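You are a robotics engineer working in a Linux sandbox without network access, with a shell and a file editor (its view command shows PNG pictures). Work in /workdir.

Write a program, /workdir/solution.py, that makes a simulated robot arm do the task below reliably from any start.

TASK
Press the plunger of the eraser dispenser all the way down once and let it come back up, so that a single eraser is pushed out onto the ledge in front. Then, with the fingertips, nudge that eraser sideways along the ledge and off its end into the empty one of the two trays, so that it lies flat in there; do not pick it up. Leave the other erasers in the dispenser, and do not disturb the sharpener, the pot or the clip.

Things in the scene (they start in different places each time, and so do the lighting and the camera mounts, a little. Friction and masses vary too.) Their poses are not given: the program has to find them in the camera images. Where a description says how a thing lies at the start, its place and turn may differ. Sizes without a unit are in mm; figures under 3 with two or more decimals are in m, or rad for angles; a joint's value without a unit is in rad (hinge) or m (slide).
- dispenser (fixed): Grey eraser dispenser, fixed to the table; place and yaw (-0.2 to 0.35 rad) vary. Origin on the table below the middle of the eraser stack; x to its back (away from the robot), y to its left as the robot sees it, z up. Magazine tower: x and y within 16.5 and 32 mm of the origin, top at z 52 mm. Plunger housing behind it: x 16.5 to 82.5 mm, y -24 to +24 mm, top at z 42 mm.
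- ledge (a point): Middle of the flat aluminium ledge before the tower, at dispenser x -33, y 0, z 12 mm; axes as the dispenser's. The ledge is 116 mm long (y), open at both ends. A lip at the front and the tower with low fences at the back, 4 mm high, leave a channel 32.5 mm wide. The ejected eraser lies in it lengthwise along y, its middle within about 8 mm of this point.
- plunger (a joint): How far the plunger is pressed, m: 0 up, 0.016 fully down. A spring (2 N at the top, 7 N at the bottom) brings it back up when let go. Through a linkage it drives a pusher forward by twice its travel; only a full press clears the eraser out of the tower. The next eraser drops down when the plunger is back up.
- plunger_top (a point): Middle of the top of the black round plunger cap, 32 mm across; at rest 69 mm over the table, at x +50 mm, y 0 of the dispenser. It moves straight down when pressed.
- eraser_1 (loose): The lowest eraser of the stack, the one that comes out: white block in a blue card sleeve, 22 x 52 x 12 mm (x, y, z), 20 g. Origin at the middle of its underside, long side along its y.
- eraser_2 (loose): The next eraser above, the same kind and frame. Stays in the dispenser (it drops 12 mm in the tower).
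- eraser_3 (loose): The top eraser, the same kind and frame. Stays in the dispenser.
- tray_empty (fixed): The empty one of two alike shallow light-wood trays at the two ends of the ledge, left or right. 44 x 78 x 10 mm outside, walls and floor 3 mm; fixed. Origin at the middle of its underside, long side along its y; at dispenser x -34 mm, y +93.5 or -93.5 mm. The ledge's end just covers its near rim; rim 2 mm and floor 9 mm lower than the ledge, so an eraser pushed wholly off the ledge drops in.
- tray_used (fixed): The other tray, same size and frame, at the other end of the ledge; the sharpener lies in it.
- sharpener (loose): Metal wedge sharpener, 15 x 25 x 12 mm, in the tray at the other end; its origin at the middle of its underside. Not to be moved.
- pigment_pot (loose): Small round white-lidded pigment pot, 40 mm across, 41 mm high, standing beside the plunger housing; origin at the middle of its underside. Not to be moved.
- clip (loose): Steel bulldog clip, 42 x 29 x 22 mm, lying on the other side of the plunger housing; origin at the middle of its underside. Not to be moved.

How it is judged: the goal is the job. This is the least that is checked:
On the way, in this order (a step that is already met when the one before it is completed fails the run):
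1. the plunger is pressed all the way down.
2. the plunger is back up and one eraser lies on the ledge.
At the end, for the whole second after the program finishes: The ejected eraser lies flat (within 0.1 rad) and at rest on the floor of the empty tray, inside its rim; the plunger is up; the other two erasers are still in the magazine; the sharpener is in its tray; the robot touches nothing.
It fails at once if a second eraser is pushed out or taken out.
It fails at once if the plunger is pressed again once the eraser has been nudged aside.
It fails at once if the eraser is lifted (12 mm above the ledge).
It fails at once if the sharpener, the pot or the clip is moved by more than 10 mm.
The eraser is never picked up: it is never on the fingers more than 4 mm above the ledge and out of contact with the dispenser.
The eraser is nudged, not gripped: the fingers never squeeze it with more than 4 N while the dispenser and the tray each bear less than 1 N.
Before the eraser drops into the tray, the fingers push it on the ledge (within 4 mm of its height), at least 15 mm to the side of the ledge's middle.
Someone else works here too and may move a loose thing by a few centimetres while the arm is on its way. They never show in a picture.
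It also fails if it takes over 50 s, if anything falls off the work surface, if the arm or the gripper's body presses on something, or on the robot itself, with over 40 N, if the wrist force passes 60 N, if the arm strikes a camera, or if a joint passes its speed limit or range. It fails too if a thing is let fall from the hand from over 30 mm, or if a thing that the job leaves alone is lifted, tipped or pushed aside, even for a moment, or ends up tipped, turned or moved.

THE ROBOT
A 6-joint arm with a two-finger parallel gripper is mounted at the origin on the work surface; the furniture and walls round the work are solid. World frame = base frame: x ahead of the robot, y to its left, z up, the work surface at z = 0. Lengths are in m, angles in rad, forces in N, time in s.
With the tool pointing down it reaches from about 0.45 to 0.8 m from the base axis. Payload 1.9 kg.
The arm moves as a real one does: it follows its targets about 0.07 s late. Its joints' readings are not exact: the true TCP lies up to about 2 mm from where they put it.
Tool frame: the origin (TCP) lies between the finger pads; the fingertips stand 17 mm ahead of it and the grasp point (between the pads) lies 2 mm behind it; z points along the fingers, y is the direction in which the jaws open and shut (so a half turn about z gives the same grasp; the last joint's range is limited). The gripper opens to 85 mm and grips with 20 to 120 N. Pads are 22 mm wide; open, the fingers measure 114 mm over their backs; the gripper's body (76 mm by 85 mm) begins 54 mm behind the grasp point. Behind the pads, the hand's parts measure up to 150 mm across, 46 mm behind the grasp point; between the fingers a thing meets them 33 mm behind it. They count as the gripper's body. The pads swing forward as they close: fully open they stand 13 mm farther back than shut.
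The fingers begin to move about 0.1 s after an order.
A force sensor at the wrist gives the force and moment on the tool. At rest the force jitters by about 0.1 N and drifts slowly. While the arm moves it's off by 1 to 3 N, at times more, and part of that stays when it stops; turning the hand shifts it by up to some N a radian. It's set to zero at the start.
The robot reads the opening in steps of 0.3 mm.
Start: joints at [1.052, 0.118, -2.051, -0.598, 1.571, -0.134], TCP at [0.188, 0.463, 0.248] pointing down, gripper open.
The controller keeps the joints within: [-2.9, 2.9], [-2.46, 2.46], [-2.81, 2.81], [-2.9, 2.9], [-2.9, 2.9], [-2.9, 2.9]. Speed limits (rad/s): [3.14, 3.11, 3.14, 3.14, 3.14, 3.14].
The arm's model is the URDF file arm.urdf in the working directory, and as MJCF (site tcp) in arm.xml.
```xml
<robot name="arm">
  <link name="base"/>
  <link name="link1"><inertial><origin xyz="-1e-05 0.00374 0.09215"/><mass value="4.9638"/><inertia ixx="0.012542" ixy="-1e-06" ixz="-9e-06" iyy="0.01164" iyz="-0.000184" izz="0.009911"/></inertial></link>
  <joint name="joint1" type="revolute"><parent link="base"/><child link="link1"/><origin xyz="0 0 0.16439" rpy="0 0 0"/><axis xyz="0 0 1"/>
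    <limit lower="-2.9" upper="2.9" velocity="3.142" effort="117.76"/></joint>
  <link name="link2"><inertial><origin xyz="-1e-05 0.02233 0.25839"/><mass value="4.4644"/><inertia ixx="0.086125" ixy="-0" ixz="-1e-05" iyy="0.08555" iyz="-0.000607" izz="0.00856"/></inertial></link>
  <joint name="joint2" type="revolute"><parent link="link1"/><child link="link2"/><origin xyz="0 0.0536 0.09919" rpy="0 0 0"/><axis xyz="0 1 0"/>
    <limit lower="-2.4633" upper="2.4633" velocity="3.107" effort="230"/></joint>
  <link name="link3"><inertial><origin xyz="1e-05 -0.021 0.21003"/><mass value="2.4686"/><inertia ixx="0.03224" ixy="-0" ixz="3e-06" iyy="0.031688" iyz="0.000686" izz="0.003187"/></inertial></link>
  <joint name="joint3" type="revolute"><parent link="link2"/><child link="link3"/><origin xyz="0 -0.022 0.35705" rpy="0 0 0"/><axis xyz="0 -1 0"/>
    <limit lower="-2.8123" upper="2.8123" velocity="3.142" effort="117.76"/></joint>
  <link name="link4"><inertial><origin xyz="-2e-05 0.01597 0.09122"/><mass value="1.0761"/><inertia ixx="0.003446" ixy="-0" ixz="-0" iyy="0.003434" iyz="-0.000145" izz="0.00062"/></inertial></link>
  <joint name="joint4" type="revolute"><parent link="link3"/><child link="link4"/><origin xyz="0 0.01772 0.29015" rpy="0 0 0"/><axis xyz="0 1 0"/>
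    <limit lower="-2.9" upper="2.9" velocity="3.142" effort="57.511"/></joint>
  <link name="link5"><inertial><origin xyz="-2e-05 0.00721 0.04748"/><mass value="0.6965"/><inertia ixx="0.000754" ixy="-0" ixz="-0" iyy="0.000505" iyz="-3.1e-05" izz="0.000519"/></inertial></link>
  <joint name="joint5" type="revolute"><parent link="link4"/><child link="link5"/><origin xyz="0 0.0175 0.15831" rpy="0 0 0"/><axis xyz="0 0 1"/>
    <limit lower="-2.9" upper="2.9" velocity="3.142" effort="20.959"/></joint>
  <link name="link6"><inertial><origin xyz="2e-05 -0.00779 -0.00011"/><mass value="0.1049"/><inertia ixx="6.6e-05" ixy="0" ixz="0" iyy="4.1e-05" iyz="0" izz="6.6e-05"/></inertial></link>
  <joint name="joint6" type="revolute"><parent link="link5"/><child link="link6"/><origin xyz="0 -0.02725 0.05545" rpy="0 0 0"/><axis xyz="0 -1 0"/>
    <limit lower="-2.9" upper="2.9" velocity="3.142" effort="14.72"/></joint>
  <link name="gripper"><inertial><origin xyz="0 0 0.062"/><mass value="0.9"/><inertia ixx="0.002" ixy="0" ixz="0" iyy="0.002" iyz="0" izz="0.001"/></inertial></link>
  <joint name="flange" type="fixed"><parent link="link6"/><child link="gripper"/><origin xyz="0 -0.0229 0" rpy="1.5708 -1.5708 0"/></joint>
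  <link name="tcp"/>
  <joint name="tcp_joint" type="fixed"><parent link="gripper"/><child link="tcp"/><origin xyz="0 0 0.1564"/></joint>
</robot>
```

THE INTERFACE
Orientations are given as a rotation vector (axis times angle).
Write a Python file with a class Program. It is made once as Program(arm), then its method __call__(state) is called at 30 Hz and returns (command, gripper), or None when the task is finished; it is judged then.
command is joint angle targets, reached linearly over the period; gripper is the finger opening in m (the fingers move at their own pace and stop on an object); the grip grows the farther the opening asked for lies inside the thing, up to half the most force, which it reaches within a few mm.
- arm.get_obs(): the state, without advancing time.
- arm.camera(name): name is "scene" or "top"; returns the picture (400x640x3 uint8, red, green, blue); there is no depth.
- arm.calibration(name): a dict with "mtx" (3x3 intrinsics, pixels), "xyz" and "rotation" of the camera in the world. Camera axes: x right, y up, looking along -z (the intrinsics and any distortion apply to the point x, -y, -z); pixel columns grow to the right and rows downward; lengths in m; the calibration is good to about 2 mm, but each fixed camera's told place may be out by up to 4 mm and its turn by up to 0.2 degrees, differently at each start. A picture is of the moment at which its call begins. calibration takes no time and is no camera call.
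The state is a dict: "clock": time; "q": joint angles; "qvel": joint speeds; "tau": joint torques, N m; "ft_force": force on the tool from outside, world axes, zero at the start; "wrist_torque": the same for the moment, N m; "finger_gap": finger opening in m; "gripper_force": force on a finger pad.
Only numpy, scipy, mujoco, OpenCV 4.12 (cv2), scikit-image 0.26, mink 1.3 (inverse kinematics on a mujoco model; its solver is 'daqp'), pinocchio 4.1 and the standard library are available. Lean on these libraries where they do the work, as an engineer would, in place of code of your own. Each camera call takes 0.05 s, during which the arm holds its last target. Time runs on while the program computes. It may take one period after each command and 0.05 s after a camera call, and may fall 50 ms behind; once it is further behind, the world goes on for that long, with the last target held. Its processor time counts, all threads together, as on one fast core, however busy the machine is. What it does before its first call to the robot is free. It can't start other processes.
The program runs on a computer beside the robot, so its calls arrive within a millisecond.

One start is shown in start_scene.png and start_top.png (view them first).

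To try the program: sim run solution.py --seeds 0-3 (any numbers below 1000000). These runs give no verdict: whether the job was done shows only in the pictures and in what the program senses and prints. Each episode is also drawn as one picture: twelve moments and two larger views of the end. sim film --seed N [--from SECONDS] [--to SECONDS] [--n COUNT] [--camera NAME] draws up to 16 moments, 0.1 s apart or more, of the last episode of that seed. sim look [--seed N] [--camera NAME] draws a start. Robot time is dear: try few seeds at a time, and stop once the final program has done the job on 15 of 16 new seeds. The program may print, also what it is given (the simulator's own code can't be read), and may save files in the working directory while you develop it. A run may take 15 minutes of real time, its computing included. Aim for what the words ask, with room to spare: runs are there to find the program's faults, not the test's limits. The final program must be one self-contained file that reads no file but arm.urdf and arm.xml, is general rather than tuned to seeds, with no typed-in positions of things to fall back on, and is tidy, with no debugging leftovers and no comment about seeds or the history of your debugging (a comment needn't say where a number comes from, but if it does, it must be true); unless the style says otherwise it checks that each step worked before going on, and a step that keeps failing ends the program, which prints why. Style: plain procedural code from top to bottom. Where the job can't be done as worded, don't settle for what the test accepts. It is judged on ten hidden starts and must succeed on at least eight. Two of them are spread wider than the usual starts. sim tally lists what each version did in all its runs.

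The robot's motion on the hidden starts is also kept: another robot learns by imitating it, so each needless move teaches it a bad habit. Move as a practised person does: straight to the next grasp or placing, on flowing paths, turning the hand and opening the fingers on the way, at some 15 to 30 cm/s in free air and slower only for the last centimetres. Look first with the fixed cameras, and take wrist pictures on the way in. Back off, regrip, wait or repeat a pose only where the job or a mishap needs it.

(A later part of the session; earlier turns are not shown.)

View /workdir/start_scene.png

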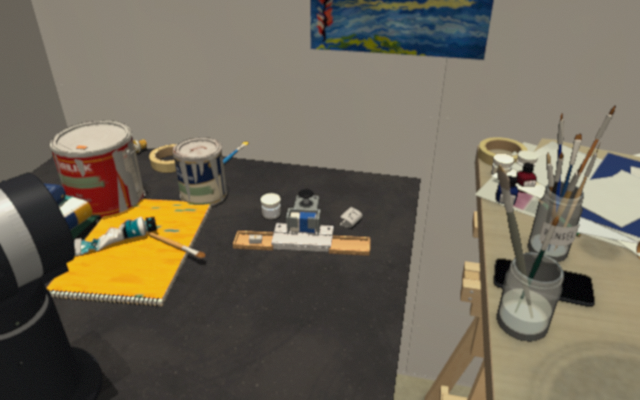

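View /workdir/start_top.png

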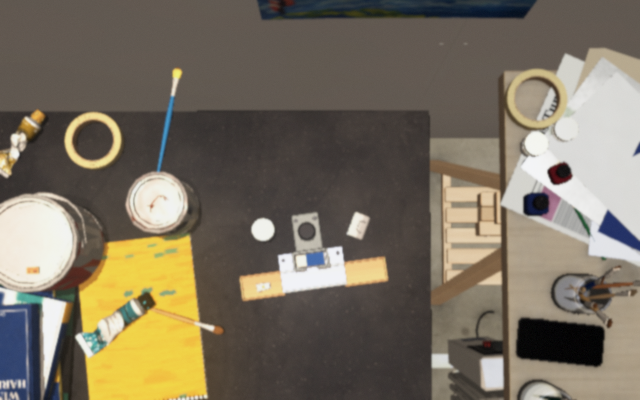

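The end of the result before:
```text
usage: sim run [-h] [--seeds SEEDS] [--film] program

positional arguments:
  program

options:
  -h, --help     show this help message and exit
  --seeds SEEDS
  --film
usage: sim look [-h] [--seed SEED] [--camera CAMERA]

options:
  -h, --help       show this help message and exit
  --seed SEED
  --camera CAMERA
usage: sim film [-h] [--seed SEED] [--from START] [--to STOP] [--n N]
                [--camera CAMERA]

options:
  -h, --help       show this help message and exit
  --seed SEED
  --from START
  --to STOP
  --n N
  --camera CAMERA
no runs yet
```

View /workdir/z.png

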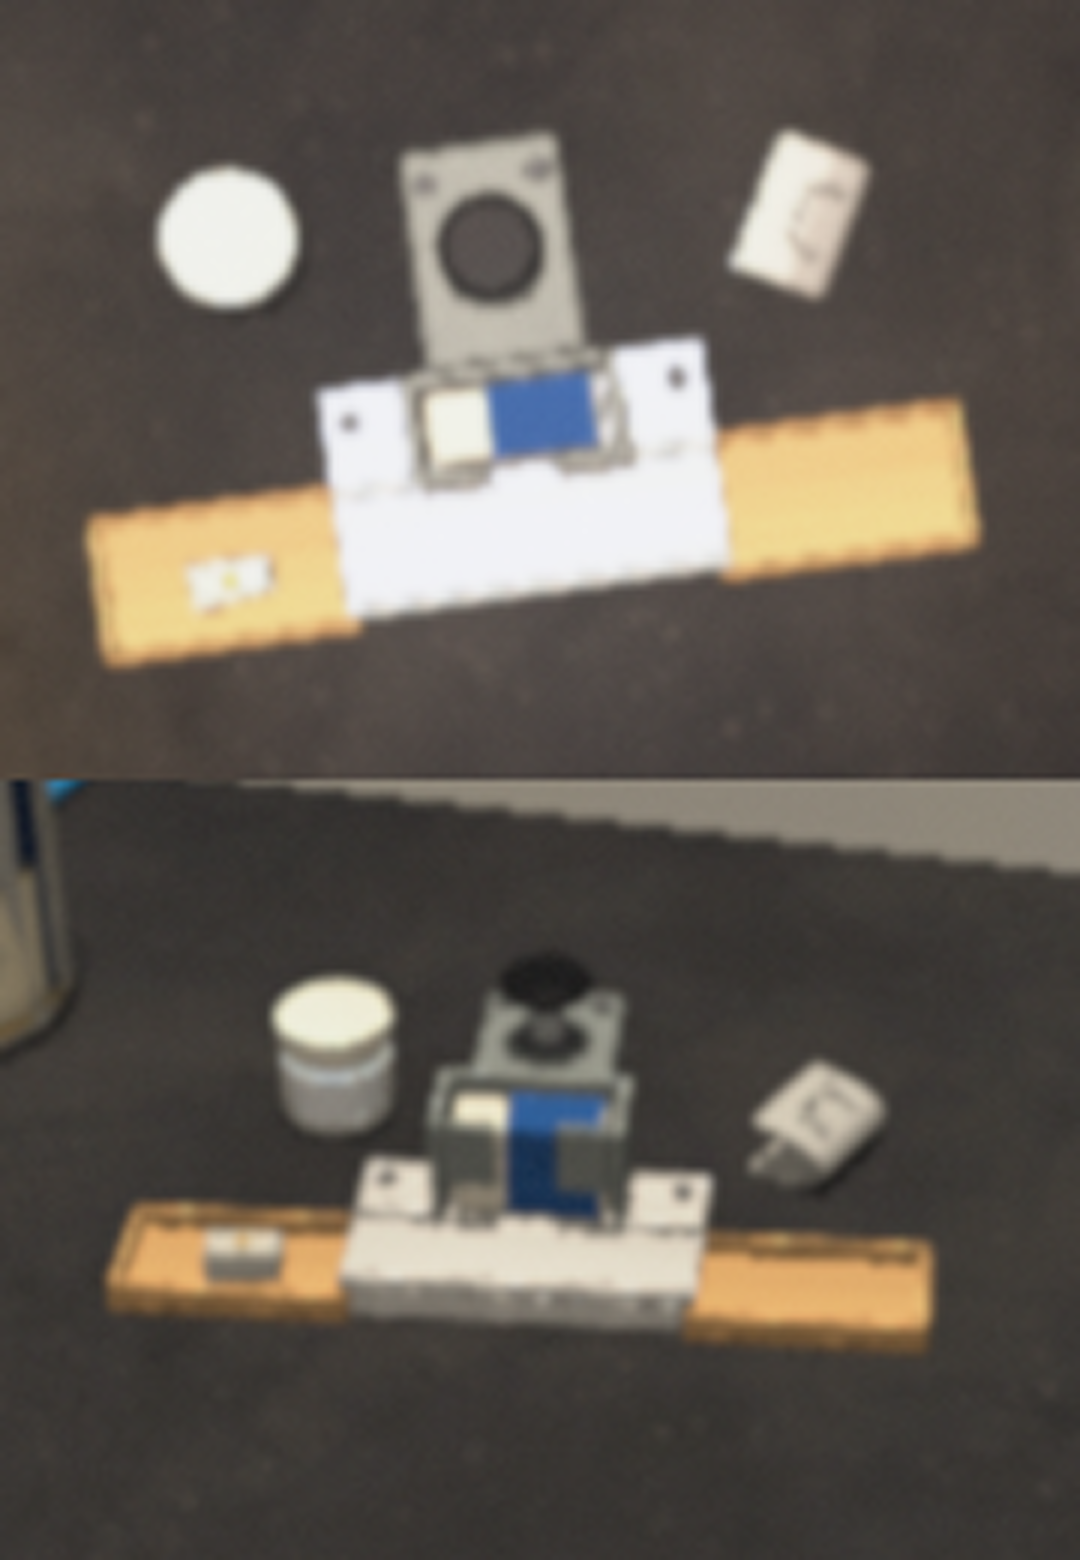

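```bash
cd /workdir; mkdir -p data; cat > grab.py <<'E'
import numpy as np, pickle, time
class Program:
    def __init__(s, arm): s.arm=arm
    def __call__(s, st):
        d={n:(s.arm.camera(n), s.arm.calibration(n)) for n in ('top','scene')}
        print({n:d[n][1] for n in d}); print(st)
        pickle.dump(d,open('data/g_%d.pkl'%(time.time()*1000),'wb'))
        return None
E
time sim run grab.py --seeds 0-3; ls data pics; sim look --seed 5; sim tally
```

```text
seed 0: ran (1.4 s)
  peaks (forces smoothed over 0.04 s; joint_speed as a share of its limit): {'wrist_N': 0.04, 'joint_speed': 0.0}
  printed:
    {'top': {'mtx': array([[762.42442765,   0.        , 310.43462334],
           [  0.        , 762.42442765, 211.90049245],
           [  0.        ,   0.        ,   1.        ]]), 'xyz': array([ 0.44390451, -0.26298442,  1.38256318]), 'rotation': array([ 0.04806408, -0.0504985 , -1.56607387])}, 'scene': {'mtx': array([[518.42447902,   0.        , 319.61079531],
           [  0.        , 518.42447902, 188.75601938],
           [  0.        ,   0.        ,   1.        ]]), 'xyz': array([-0.37619427, -0.49925101,  0.6113542 ]), 'rotation': array([ 0.87586636, -0.67482518, -1.24457439])}}
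    {'clock': 0.0, 'q': array([ 1.05199724,  0.11820315, -2.05137628, -0.59755975,  1.57080035,
           -0.1340067 ]), 'qvel': array([ 0.00165273, -0.00109889, -0.00345304, -0.0007832 , -0.00232454,
           -0.00021963]), 'tau': array([ 1.01938395e-02, -2.52225507e+01,  1.83417071e+01, -4.39831299e+00,
           -3.14307711e-03,  4.90129517e-03]), 'ft_force': array([0., 0., 0.]), 'wrist_torque': array([-6.94845687e-05, -9.77670080e-04,  5.91402799e-04]), 'gripper_force': 0.0, 'finger_gap': 0.085492}
seed 1: ran (1.4 s)
  peaks (forces smoothed over 0.04 s; joint_speed as a share of its limit): {'wrist_N': 0.04, 'joint_speed': 0.0}
  printed:
    {'top': {'mtx': array([[762.42442765,   0.        , 310.43462334],
           [  0.        , 762.42442765, 211.90049245],
           [  0.        ,   0.        ,   1.        ]]), 'xyz': array([ 0.44615429, -0.27442999,  1.37966742]), 'rotation': array([ 0.02409164, -0.03587675, -1.58982633])}, 'scene': {'mtx': array([[518.42447902,   0.        , 319.61079531],
           [  0.        , 518.42447902, 188.75601938],
           [  0.        ,   0.        ,   1.        ]]), 'xyz': array([-0.36088839, -0.48145036,  0.61593877]), 'rotation': array([ 0.87038538, -0.68442201, -1.21367315])}}
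    {'clock': 0.0, 'q': array([ 1.0520003 ,  0.11820596, -2.05138056, -0.5975628 ,  1.57080122,
           -0.13399859]), 'qvel': array([-0.00065714,  0.00052941, -0.00296038,  0.00046797,  0.00410309,
            0.00269489]), 'tau': array([ 1.28153108e-02, -2.52384027e+01,  1.83476902e+01, -4.39651773e+00,
            1.02153573e-02,  1.13231829e-02]), 'ft_force': array([0., 0., 0.]), 'wrist_torque': array([0.01133175, 0.00755407, 0.00426993]), 'gripper_force': 0.0, 'finger_gap': 0.085492}
seed 2: ran (1.4 s)
  peaks (forces smoothed over 0.04 s; joint_speed as a share of its limit): {'wrist_N': 0.04, 'joint_speed': 0.0}
  printed:
    {'top': {'mtx': array([[762.42442765,   0.        , 310.43462334],
           [  0.        , 762.42442765, 211.90049245],
           [  0.        ,   0.        ,   1.        ]]), 'xyz': array([ 0.43067293, -0.28099809,  1.40630189]), 'rotation': array([ 0.04932323, -0.04418369, -1.5995138 ])}, 'scene': {'mtx': array([[518.42447902,   0.        , 319.61079531],
           [  0.        , 518.42447902, 188.75601938],
           [  0.        ,   0.        ,   1.        ]]), 'xyz': array([-0.38021833, -0.50116243,  0.6219293 ]), 'rotation': array([ 0.85779353, -0.68476079, -1.21551237])}}
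    {'clock': 0.0, 'q': array([ 1.05200443,  0.11820606, -2.05137858, -0.59756004,  1.57079788,
           -0.13399613]), 'qvel': array([-0.00107368, -0.00155608,  0.0020161 ,  0.00181216,  0.00248459,
           -0.00267574]), 'tau': array([ 1.02372669e-02, -2.52490586e+01,  1.83412347e+01, -4.39855398e+00,
           -2.04617044e-03, -8.64205769e-03]), 'ft_force': array([0., 0., 0.]), 'wrist_torque': array([-0.00017396,  0.00164626,  0.00124143]), 'gripper_force': 0.0, 'finger_gap': 0.085492}
seed 3: ran (1.4 s)
  peaks (forces smoothed over 0.04 s; joint_speed as a share of its limit): {'wrist_N': 0.04, 'joint_speed': 0.0}
  printed:
    {'top': {'mtx': array([[762.42442765,   0.        , 310.43462334],
           [  0.        , 762.42442765, 211.90049245],
           [  0.        ,   0.        ,   1.        ]]), 'xyz': array([ 0.44615596, -0.28154872,  1.40164071]), 'rotation': array([ 0.03919546, -0.0330209 , -1.5831817 ])}, 'scene': {'mtx': array([[518.42447902,   0.        , 319.61079531],
           [  0.        , 518.42447902, 188.75601938],
           [  0.        ,   0.        ,   1.        ]]), 'xyz': array([-0.37131611, -0.48993799,  0.62604852]), 'rotation': array([ 0.85833138, -0.68766208, -1.17489857])}}
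    {'clock': 0.0, 'q': array([ 1.05200146,  0.11820551, -2.05138165, -0.59756038,  1.57080534,
           -0.13400021]), 'qvel': array([-0.00162377,  0.00160951,  0.00025753,  0.00247707, -0.00019924,
           -0.00189133]), 'tau': array([ 1.19454382e-04, -2.52669616e+01,  1.83385113e+01, -4.38499168e+00,
            3.65834229e-03, -1.66776483e-03]), 'ft_force': array([0., 0., 0.]), 'wrist_torque': array([-0.00892086,  0.00139725,  0.0068006 ]), 'gripper_force': 0.0, 'finger_gap': 0.085492}
4 run
data:
g_1799214712499.pkl
g_1799214712585.pkl
g_1799214712587.pkl
g_1799214712772.pkl

pics:
picture: /workdir/pics/look_1.png
version 1, grab.py: 4 runs, on seeds 0-3; peak wrist force 0 N, highest fall 0 mm, largest shift of a thing to be left alone 0 mm
The program as it stands hasn't run.

real	0m15.236s
user	0m0.013s
sys	0m0.022s
```

```bash
cd /workdir; for s in 6 7 8 9 10 11 12 13 14 15 16 17; do sim look --seed $s --camera top; done; ls pics; python -c "
import cv2,pickle,glob,numpy as np
rows=[]
for f in sorted(glob.glob('data/g_*')):
    d=pickle.load(open(f,'rb')); rows.append(np.hstack([d['top'][0],d['scene'][0]])[:,:,::-1])
cv2.imwrite('z.png',np.vstack(rows))
print(cv2.imread('pics/look_1.png').shape,cv2.imread('pics/look_2.png').shape)"
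```

View /workdir/z.png

View /workdir/pics/look_1.png

```text
picture: /workdir/pics/look_2.png
picture: /workdir/pics/look_3.png
picture: /workdir/pics/look_4.png
picture: /workdir/pics/look_5.png
picture: /workdir/pics/look_6.png
picture: /workdir/pics/look_7.png
picture: /workdir/pics/look_8.png
picture: /workdir/pics/look_9.png
picture: /workdir/pics/look_10.png
picture: /workdir/pics/look_11.png
picture: /workdir/pics/look_12.png
picture: /workdir/pics/look_13.png
look_1.png
look_10.png
look_11.png
look_12.png
look_13.png
look_2.png
look_3.png
look_4.png
look_5.png
look_6.png
look_7.png
look_8.png
look_9.png
(400, 640, 3) (400, 640, 3)
```

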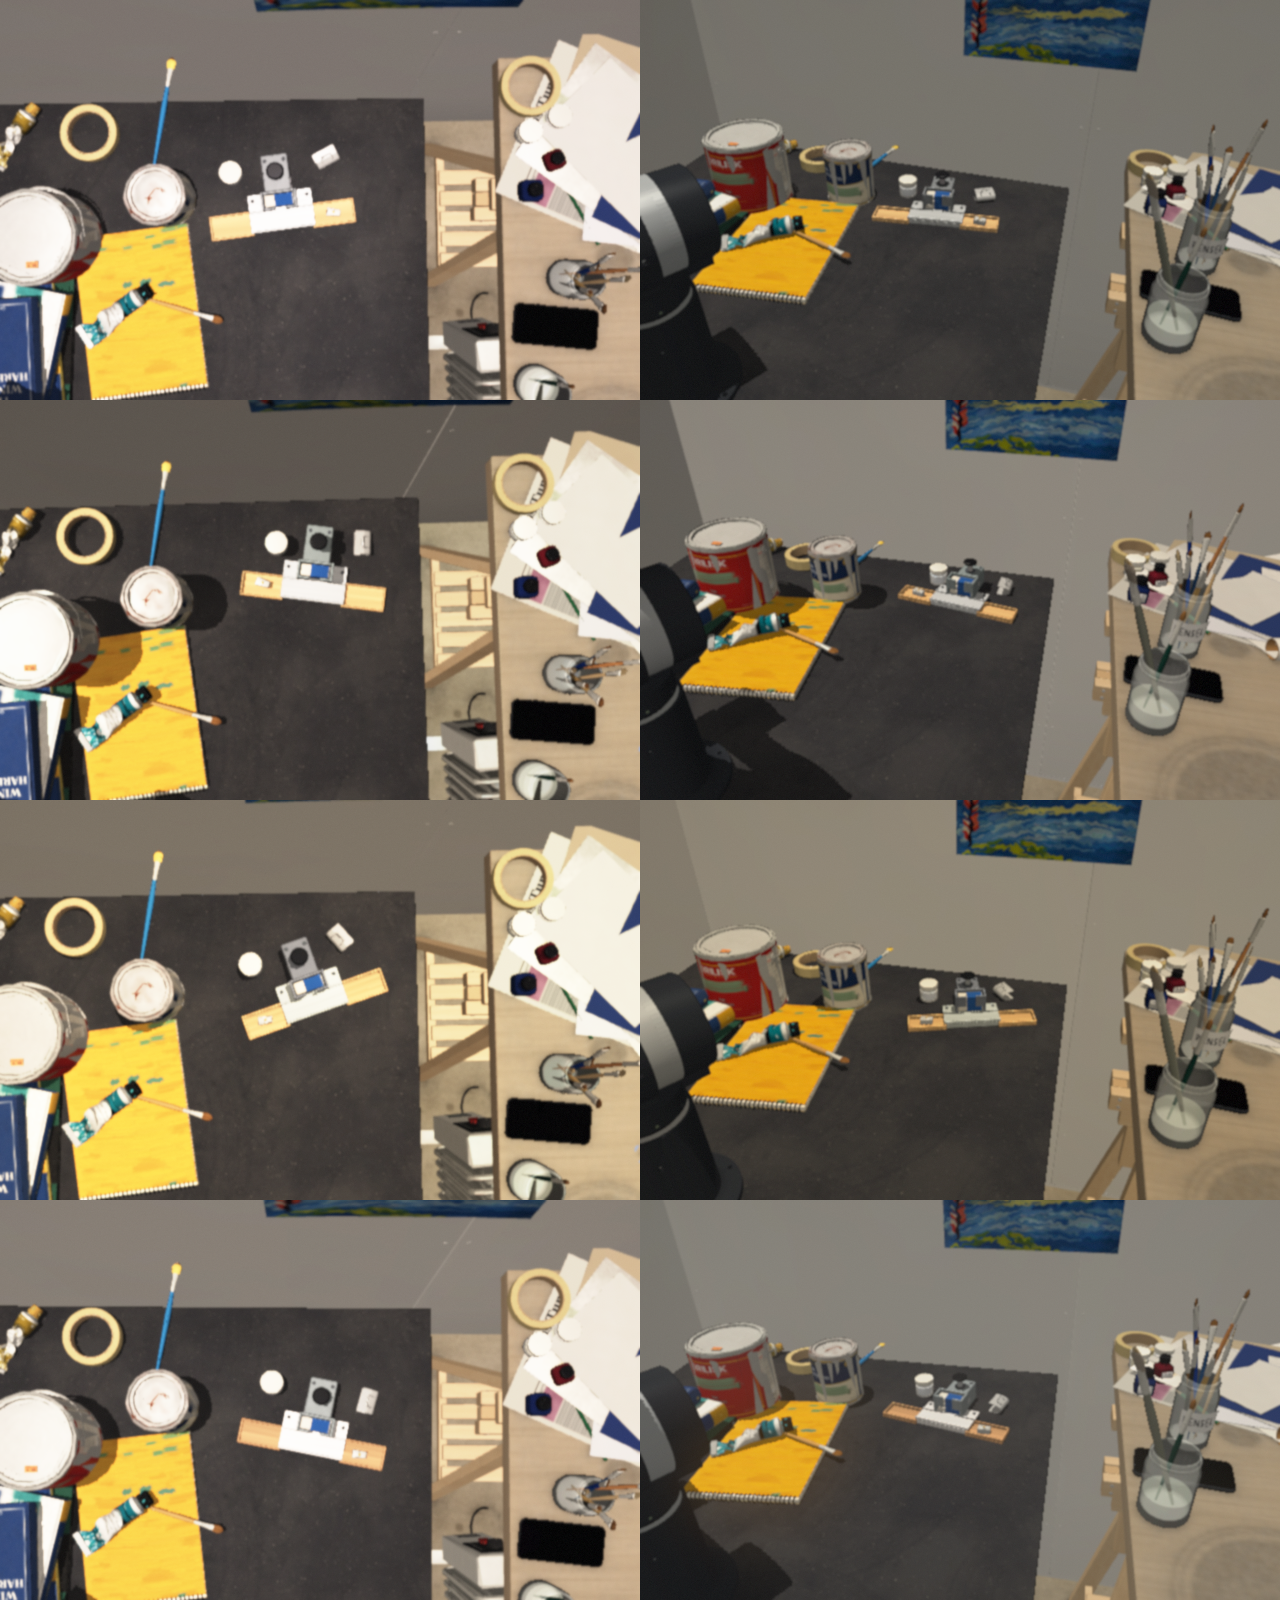

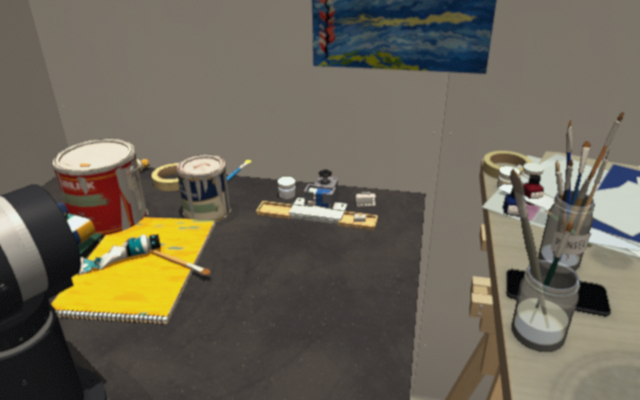

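```bash
cd /workdir; python -c "
import cv2,numpy as np
ims=[cv2.resize(cv2.imread('pics/look_%d.png'%i)[80:320,170:450],None,fx=1.7,fy=1.7,interpolation=cv2.INTER_CUBIC) for i in range(2,14)]
cv2.imwrite('z.png',np.vstack([np.hstack(ims[i:i+3]) for i in range(0,12,3)]))"
```

View /workdir/z.png

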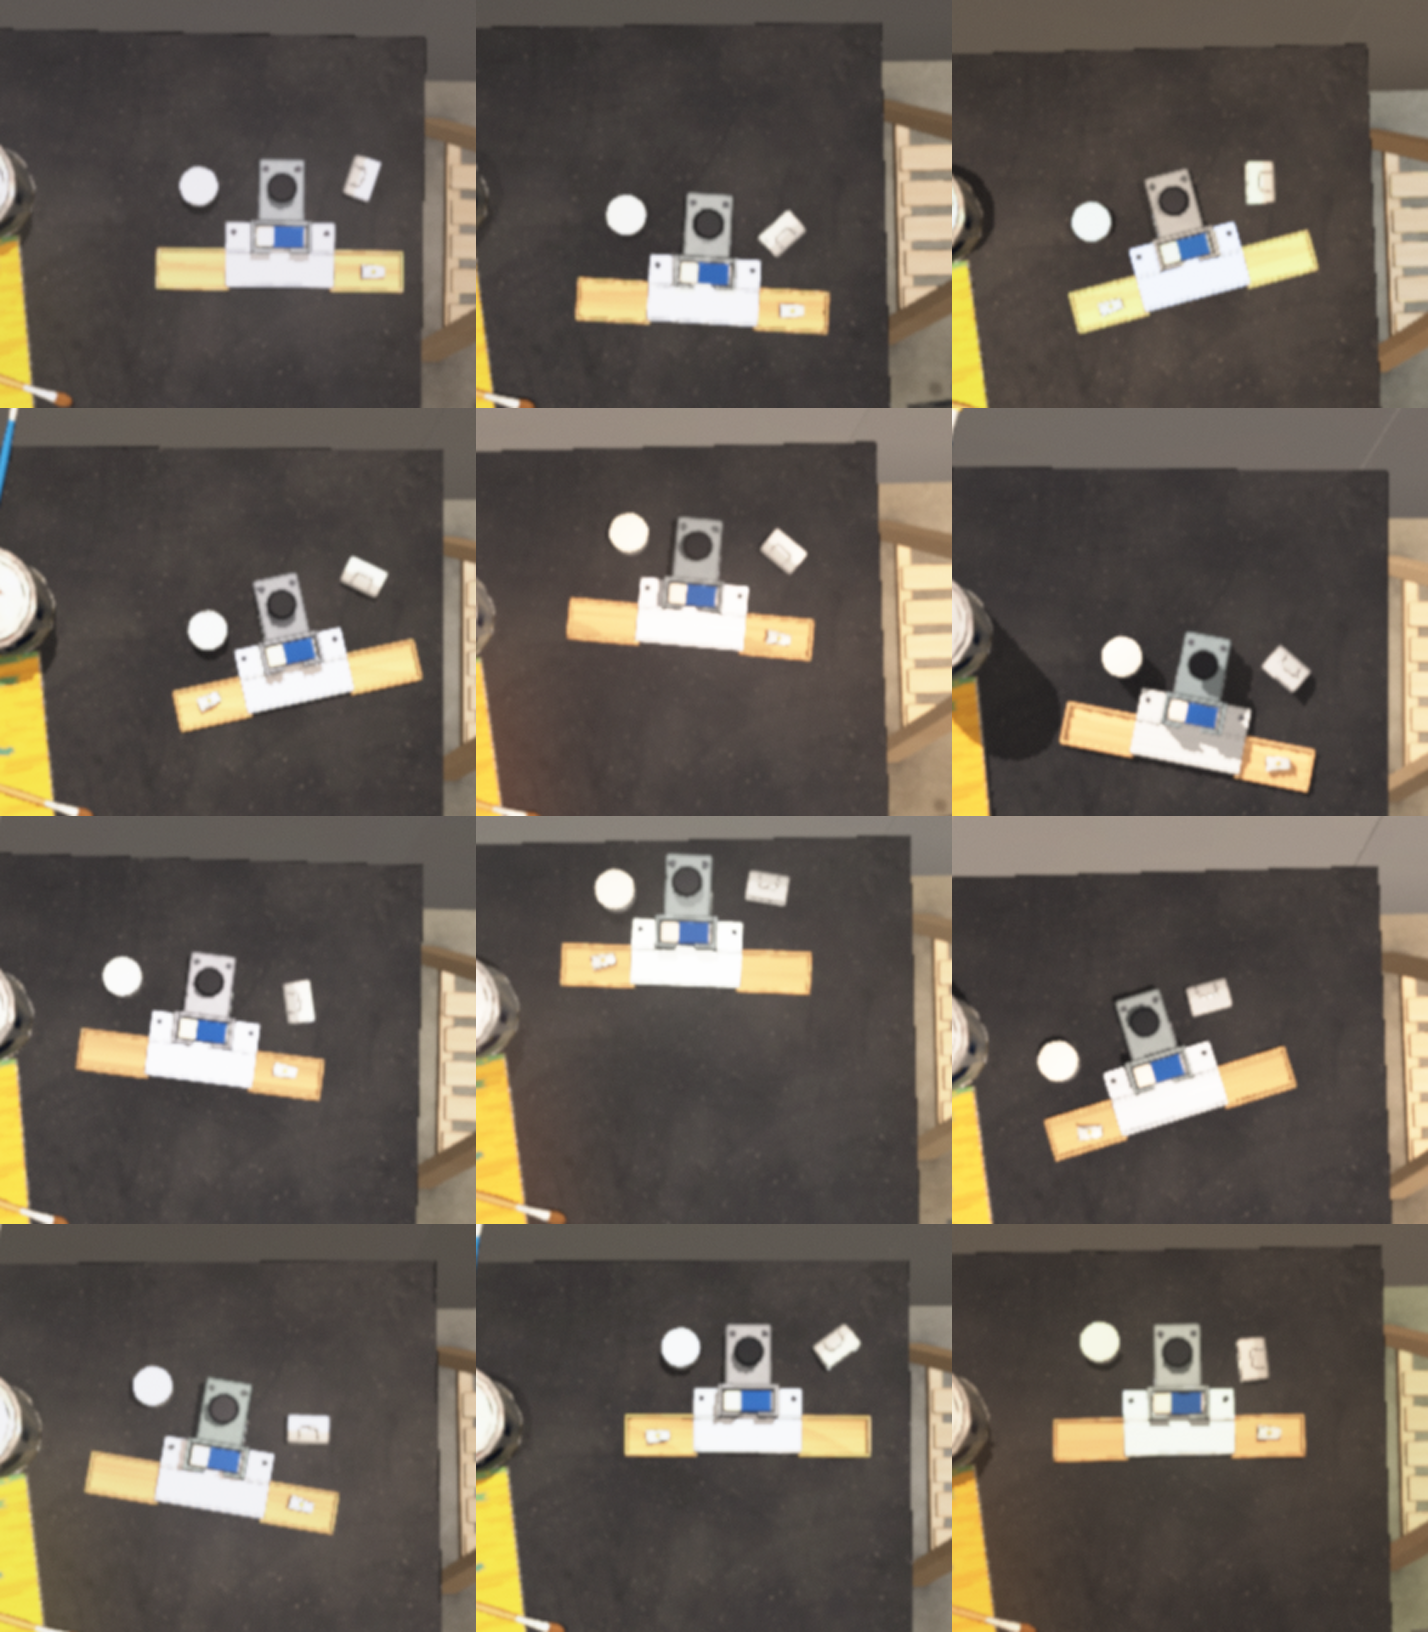

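```bash
cd /workdir; cat > vis.py <<'E'
import numpy as np, cv2, time
from scipy.optimize import least_squares
from scipy.spatial.transform import Rotation as Rot
# boxes: x0,x1,y0,y1,z0,z1 in mm, dispenser frame
def to_world(pose,p):
    return Rot.from_rotvec([0,0,pose[2]]).apply(p)+[pose[0],pose[1],0]
def project(cal,p):
    c=(np.asarray(p)-cal['xyz'])@Rot.from_rotvec(cal['rotation']).as_matrix()*[1,-1,-1]
    u=c@cal['mtx'].T
    return u[...,:2]/u[...,2:]
def plan_view(img,cal,pose,xr,yr,z,res):
    xs=np.arange(xr[0],xr[1],res);ys=np.arange(yr[0],yr[1],res)
    X,Y=np.meshgrid(xs,ys,indexing='ij')
    uv=project(cal,to_world(pose,np.c_[X.ravel(),Y.ravel(),np.full(X.size,z)])).reshape(*X.shape,2).astype(np.float32)
    return cv2.remap(img,uv,None,cv2.INTER_CUBIC)
def coarse(img,cal):
    res=.004
    v=plan_view(cv2.GaussianBlur(img,(0,0),1),cal,(0,0,0),(.25,.95),(-.7,.4),.011,res)
    best=(-1,)
    for yaw in np.arange(-.45,.61,.05):
        t=np.full((56,80,3),55,np.uint8)
        for (x0,x1,y0,y1),col in [((-56,-12,-132,132),(240,190,120)),((-52,16,-58,58),(235,235,235)),((16,82,-24,24),(160,160,160)),((38,62,-14,14),(45,45,45)),((-11,11,-24,8),(60,100,180))]:
            p=to_world((0,0,yaw),np.array([[x0,y0,0],[x1,y0,0],[x1,y1,0],[x0,y1,0]])*1e-3)[:,1::-1]/res+[40,28]
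            cv2.fillConvexPoly(t,np.int32(p*16),col,cv2.LINE_AA,4)
        _,s,_,l=cv2.minMaxLoc(cv2.matchTemplate(v,t,cv2.TM_CCOEFF_NORMED))
        if s>best[0]: best=(s,.25+(l[1]+28)*res,-.7+(l[0]+40)*res,yaw)
    return best
if __name__=='__main__':
    import pickle,glob
    rows=[]
    for f in sorted(glob.glob('data/g_*')):
        d=pickle.load(open(f,'rb'));t=time.process_time();b=coarse(*d['top']);print(b,time.process_time()-t)
        rows.append(plan_view(*d['top'],b[1:],(-.07,.1),(-.15,.15),.012,.00025)[::-1,::-1,::-1])
    cv2.imwrite('z.png',np.vstack(rows[:3]))
    def tri(obs):
        return least_squares(lambda p:np.concatenate([project(d[n][1],p)-u for n,u in obs.items()]),[.5,0,.1]).x
    print('big can',tri({'top':(25,1438-1200),'scene':(737-640,1336-1200)}),'small',tri({'top':(157,1400-1200),'scene':(836-640,1348-1200)}))
    import mujoco
    m=mujoco.MjModel.from_xml_path('arm.xml');dd=mujoco.MjData(m);dd.qpos[:]=[1.052, 0.118, -2.051, -0.598, 1.571, -0.134];mujoco.mj_forward(m,dd);print(dd.site_xpos,dd.site_xmat.reshape(3,3),dd.xpos)
E
python vis.py
```

View /workdir/z.png

```text
(0.8392046093940735, 0.534, -0.21999999999999997, np.float64(0.14999999999999986)) 0.7006791299999997
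(0.8208064436912537, 0.5860000000000001, -0.2879999999999999, np.float64(-0.15000000000000008)) 0.6695322289999996
(0.8227418065071106, 0.546, -0.2839999999999999, np.float64(0.29999999999999977)) 0.6194450919999994
(0.8415371179580688, 0.506, -0.27199999999999996, np.float64(-0.20000000000000007)) 0.8474937469999997
big can [0.48134084 0.18518981 0.15980623] small [ 0.54351239 -0.01173649  0.11557258]
[[0.18763019 0.46346812 0.24815299]] [[ 3.75373765e-01  9.26873485e-01 -2.81266137e-04]
 [ 9.26873512e-01 -3.75373798e-01 -7.45060238e-05]
 [-1.74637596e-04 -2.32730526e-04 -9.99999958e-01]] [[ 0.          0.          0.        ]
 [ 0.          0.          0.16439   ]
 [-0.04654713  0.02657677  0.26358   ]
 [-0.00659993  0.05217159  0.6181471 ]
 [ 0.09689567  0.26917373  0.45474652]
 [ 0.16019405  0.41532988  0.45471428]
 [ 0.18768054  0.46348151  0.42745298]
 [ 0.18767418  0.46347978  0.40455298]]
```

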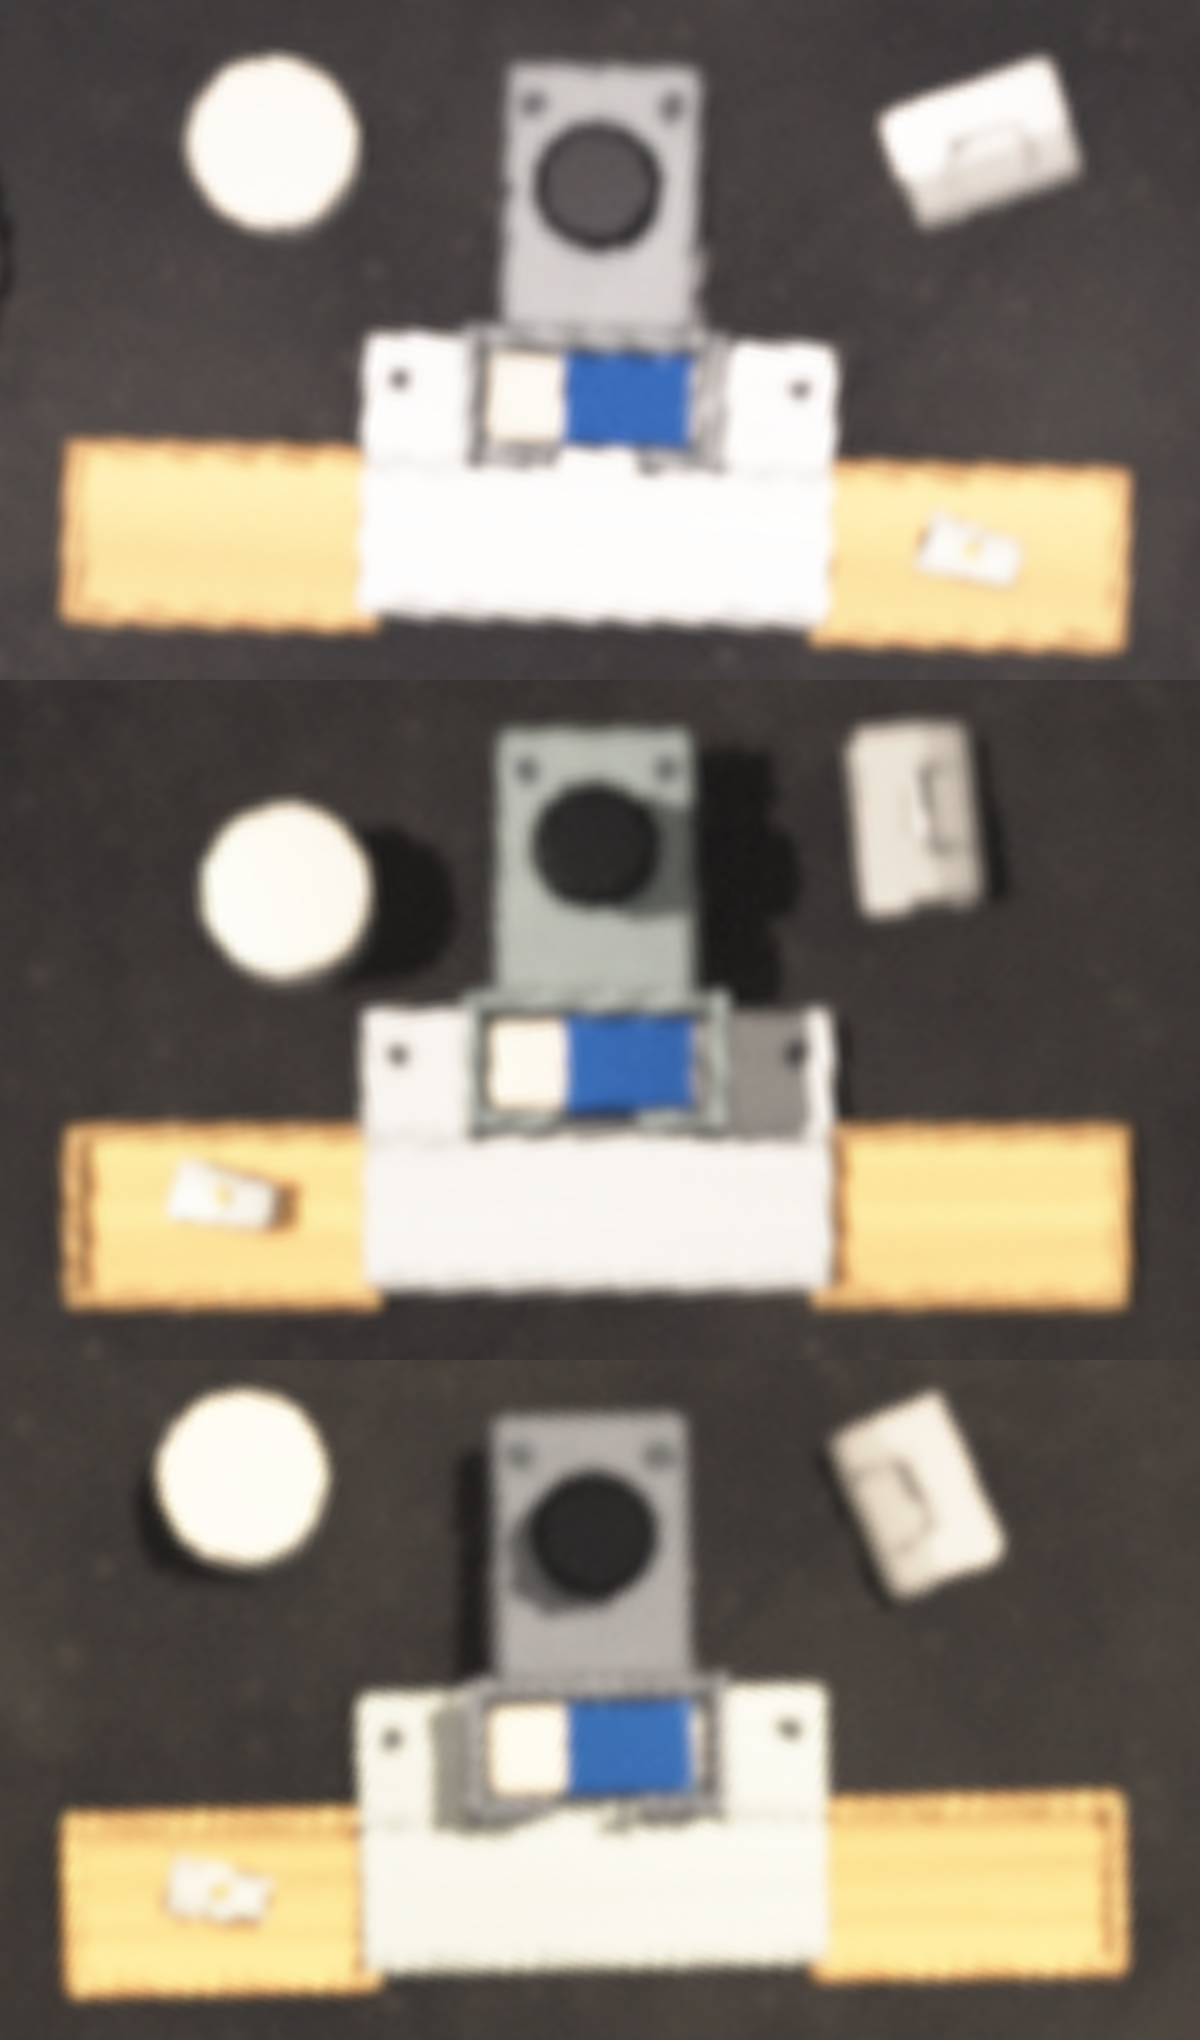

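```bash
cd /workdir; cat > solution.py <<'E'
"""Press the eraser dispenser once, then nudge the eraser along the ledge into the empty tray.

Lengths are in m. A pose is the dispenser's (x, y, yaw) in the world. The hand points
down with its fingers shut throughout, and is placed by its fingertips.
"""
import itertools
from types import SimpleNamespace

import cv2
import mink
import mujoco
import numpy as np
from scipy.interpolate import BPoly
from scipy.optimize import least_squares
from scipy.spatial.transform import Rotation
from scipy.special import expit

# The dispenser, in its own frame. Boxes are (x range, y range, z range).
PLATE = ((-0.052, 0.0165), (-0.058, 0.058), (0.0, 0.012))
TRAYS = [((-0.056, -0.012), (y - 0.039, y + 0.039), (0.0, 0.010)) for y in (0.0935, -0.0935)]
TOWER = ((-0.0165, 0.0165), (-0.032, 0.032), (0.012, 0.052))
HOUSING = ((0.0165, 0.0825), (-0.024, 0.024), (0.0, 0.042))
CAP_X, CAP_UP, CAP_DOWN = 0.050, 0.069, 0.053
LEDGE_X, LEDGE_Z, LEDGE_END = -0.033, 0.012, 0.058
TRAY_X, TRAY_Y, TRAY_FLOOR = -0.034, 0.0935, 0.003
STACK_TOP = 0.048
ERASER_HALF, ERASER_HEIGHT = 0.026, 0.012
SLEEVE_Y = -0.009          # middle of the blue sleeve, from the middle of the eraser

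# The hand and its motion.
PERIOD = 1 / 30
TIP_AHEAD = 0.017          # fingertips ahead of the TCP
TIP_HALF = 0.007           # half the thickness of the shut fingertips
ACCELERATION = 0.6
UP = np.array([0.0, 0.0, 1.0])


class Failure(Exception):
    """A step did not work; the message says why."""


# ---------------------------------------------------------------- geometry

def to_world(pose, points):
    return Rotation.from_rotvec(pose[2] * UP).apply(points) + [pose[0], pose[1], 0.0]


def project(calibration, points):
    """Pixels at which world points are seen."""
    turn = Rotation.from_rotvec(calibration["rotation"]).as_matrix()
    rays = ((points - calibration["xyz"]) @ turn * [1, -1, -1]) @ calibration["mtx"].T
    return rays[..., :2] / rays[..., 2:]


def back_project(calibration, pixel, height):
    """The world point at a given height that is seen at a pixel."""
    ray = np.linalg.solve(calibration["mtx"], [*pixel, 1.0]) * [1, -1, -1]
    ray = Rotation.from_rotvec(calibration["rotation"]).apply(ray)
    return calibration["xyz"] + ray * (height - calibration["xyz"][2]) / ray[2]


def outline(calibration, pose, box):
    """Pixels of a box's corners; every second one belongs to its top face."""
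    return project(calibration, to_world(pose, list(itertools.product(*box))))


# ---------------------------------------------------------------- vision

def sample_patch(image, calibration, pose, x_range, y_range, height):
    """Points of a level 1 mm grid in the dispenser's frame, and the colours seen at them."""
    x, y = np.meshgrid(np.arange(*x_range, 0.001), np.arange(*y_range, 0.001))
    points = np.column_stack([x.ravel(), y.ravel(), np.full(x.size, height)])
    pixels = project(calibration, to_world(pose, points)).astype(np.float32)
    return points, cv2.remap(image, pixels[None], None, cv2.INTER_LINEAR)[0].astype(float)


def tint(colours):
    """From -1 for pure blue through 0 for grey to 1 for pure orange, whatever the light."""
    red, blue = colours[..., 0].astype(float), colours[..., 2].astype(float)
    return (red - blue) / (red + blue + 40)


def spot_dispenser(image, calibration):
    """Rough pose from above: a blue sleeve with a pale ledge and two wooden trays before it."""
    _, _, stats, centres = cv2.connectedComponentsWithStats(np.uint8(tint(image) < -0.25))
    best_score, best_pose = 0.0, None
    for centre, area in zip(centres, stats[:, cv2.CC_STAT_AREA]):
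        if not 100 < area < 450:
            continue
        sleeve = back_project(calibration, centre, STACK_TOP)
        for yaw in np.arange(-0.6, 0.75, 0.04):
            pose = np.array([*to_world((*sleeve[:2], yaw), [0.0, -SLEEVE_Y, 0.0])[:2], yaw])
            points, colours = sample_patch(image, calibration, pose, (-0.052, -0.016), (-0.130, 0.130), LEDGE_Z)
            on_tray = np.abs(points[:, 1]) > LEDGE_END
            score = np.mean((colours[:, 0] > 100) & ((tint(colours) > 0.1) == on_tray))
            if score > best_score:
                best_score, best_pose = score, pose
    if best_score < 0.7:
        raise Failure("the dispenser is not in the top picture")
    return best_pose


def coverage(pixels, corners):
    """How much of each slightly blurred pixel lies inside the corners' convex hull."""
    hull = corners[cv2.convexHull(corners.astype(np.float32), returnPoints=False).ravel()]
    edges = np.roll(hull, -1, axis=0) - hull
    inward = edges[:, ::-1] * [-1, 1] / np.linalg.norm(edges, axis=1, keepdims=True)
    depth = inward @ pixels.T - np.sum(inward * hull, axis=1, keepdims=True)
    return expit(depth.min(axis=0) / 0.55)


def fit_dispenser(image, calibration, guess):
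    """The pose at which the trays and the plate, drawn in their best colours, match the picture."""
    region = np.zeros(image.shape[:2], np.uint8)
    for box in (*TRAYS, PLATE):
        cv2.fillConvexPoly(region, cv2.convexHull(np.int32(outline(calibration, guess, box).round())), 1)
    region = cv2.dilate(region, np.ones((11, 11), np.uint8))
    for box in (TOWER, HOUSING):
        cv2.fillConvexPoly(region, cv2.convexHull(np.int32(outline(calibration, guess, box).round())), 0)
    pixels = np.argwhere(region)[:, ::-1].astype(float)
    seen = image[region > 0].astype(float)

    def mismatch(pose):
        layers = [np.ones(len(pixels))]
        for box in (*TRAYS, PLATE):
            corners = outline(calibration, pose, box)
            whole, top = coverage(pixels, corners), coverage(pixels, corners[1::2])
            layers = [layer * (1 - whole) for layer in layers] + [whole - top, top]
        layers = np.array(layers)
        colours = np.linalg.solve(layers @ layers.T + 1e-3 * np.eye(len(layers)), layers @ seen)
        return (layers.T @ colours - seen).ravel()

    return least_squares(mismatch, guess, x_scale=[0.001, 0.001, 0.01], ftol=1e-3, max_nfev=12).x


def find_empty_side(image, calibration, pose):
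    """+1 if the left tray is the empty one, -1 if the right: the other shows grey metal."""
    metal = {}
    for side in (1, -1):
        _, colours = sample_patch(image, calibration, pose, (TRAY_X - 0.016, TRAY_X + 0.016),
                                  (side * TRAY_Y - 0.031, side * TRAY_Y + 0.031), 0.010)
        metal[side] = np.mean(tint(colours) < 0.5 * np.median(tint(colours)))
    side = min(metal, key=metal.get)
    if metal[-side] < metal[side] + 0.04:
        raise Failure("cannot tell which tray holds the sharpener")
    return side
E
cat > tv.py <<'E'
import pickle,glob,time,sys,cv2,numpy as np
from solution import *
np.set_printoptions(precision=1,suppress=True)
rows=[]
for f in sorted(glob.glob('data/g_*')):
    d=pickle.load(open(f,'rb'));t=time.process_time()
    g=spot_dispenser(*d['top']);t1=time.process_time();a=fit_dispenser(*d['top'],g);t2=time.process_time();b=fit_dispenser(*d['scene'],a);t3=time.process_time()
    print(a*1e3,(g-a)*1e3,(b-a)*1e3,find_empty_side(*d['top'],a),round(t1-t,3),round(t2-t1,3),round(t3-t2,3))
    r=[]
    for n,p in(('top',a),('scene',b)):
        c=project(d[n][1],to_world(p,[0,0,.01])).astype(int);o=c-[85,40]
        im=cv2.resize(d[n][0][o[1]:o[1]+85,o[0]:o[0]+170],None,fx=5,fy=5,interpolation=cv2.INTER_CUBIC)
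        for box in (*TRAYS,PLATE,TOWER,HOUSING):
            k=(outline(d[n][1],p,box)-o+.5)*5-.5
            for q in(k,k[1::2]): cv2.polylines(im,[cv2.convexHull(np.int32(q.round()))],True,(0,255,0),1)
        r.append(im)
    rows.append(np.hstack(r))
cv2.imwrite('z.png',np.vstack(rows[-4:])[:,:,::-1])
E
OMP_NUM_THREADS=1 OPENBLAS_NUM_THREADS=1 python tv.py
```

View /workdir/z.png

```text
[ 531.9 -220.3  122. ] [-0.3  1.  -2. ] [0.5 4.8 9.2] 1 0.24 0.05 0.053
[ 586.3 -287.5 -152.4] [-0.6  1.1 32.4] [ -7.9   2.4 -12.7] -1 0.329 0.065 0.06
[ 546.4 -282.2  321.3] [-1.2  0.8 38.7] [ 3.2 -4.8 -5.2] -1 0.209 0.063 0.041
[ 506.3 -273.  -193.7] [ 0.1  0.6 -6.3] [-4.1 -2.6 -4.6] 1 0.236 0.055 0.054
```

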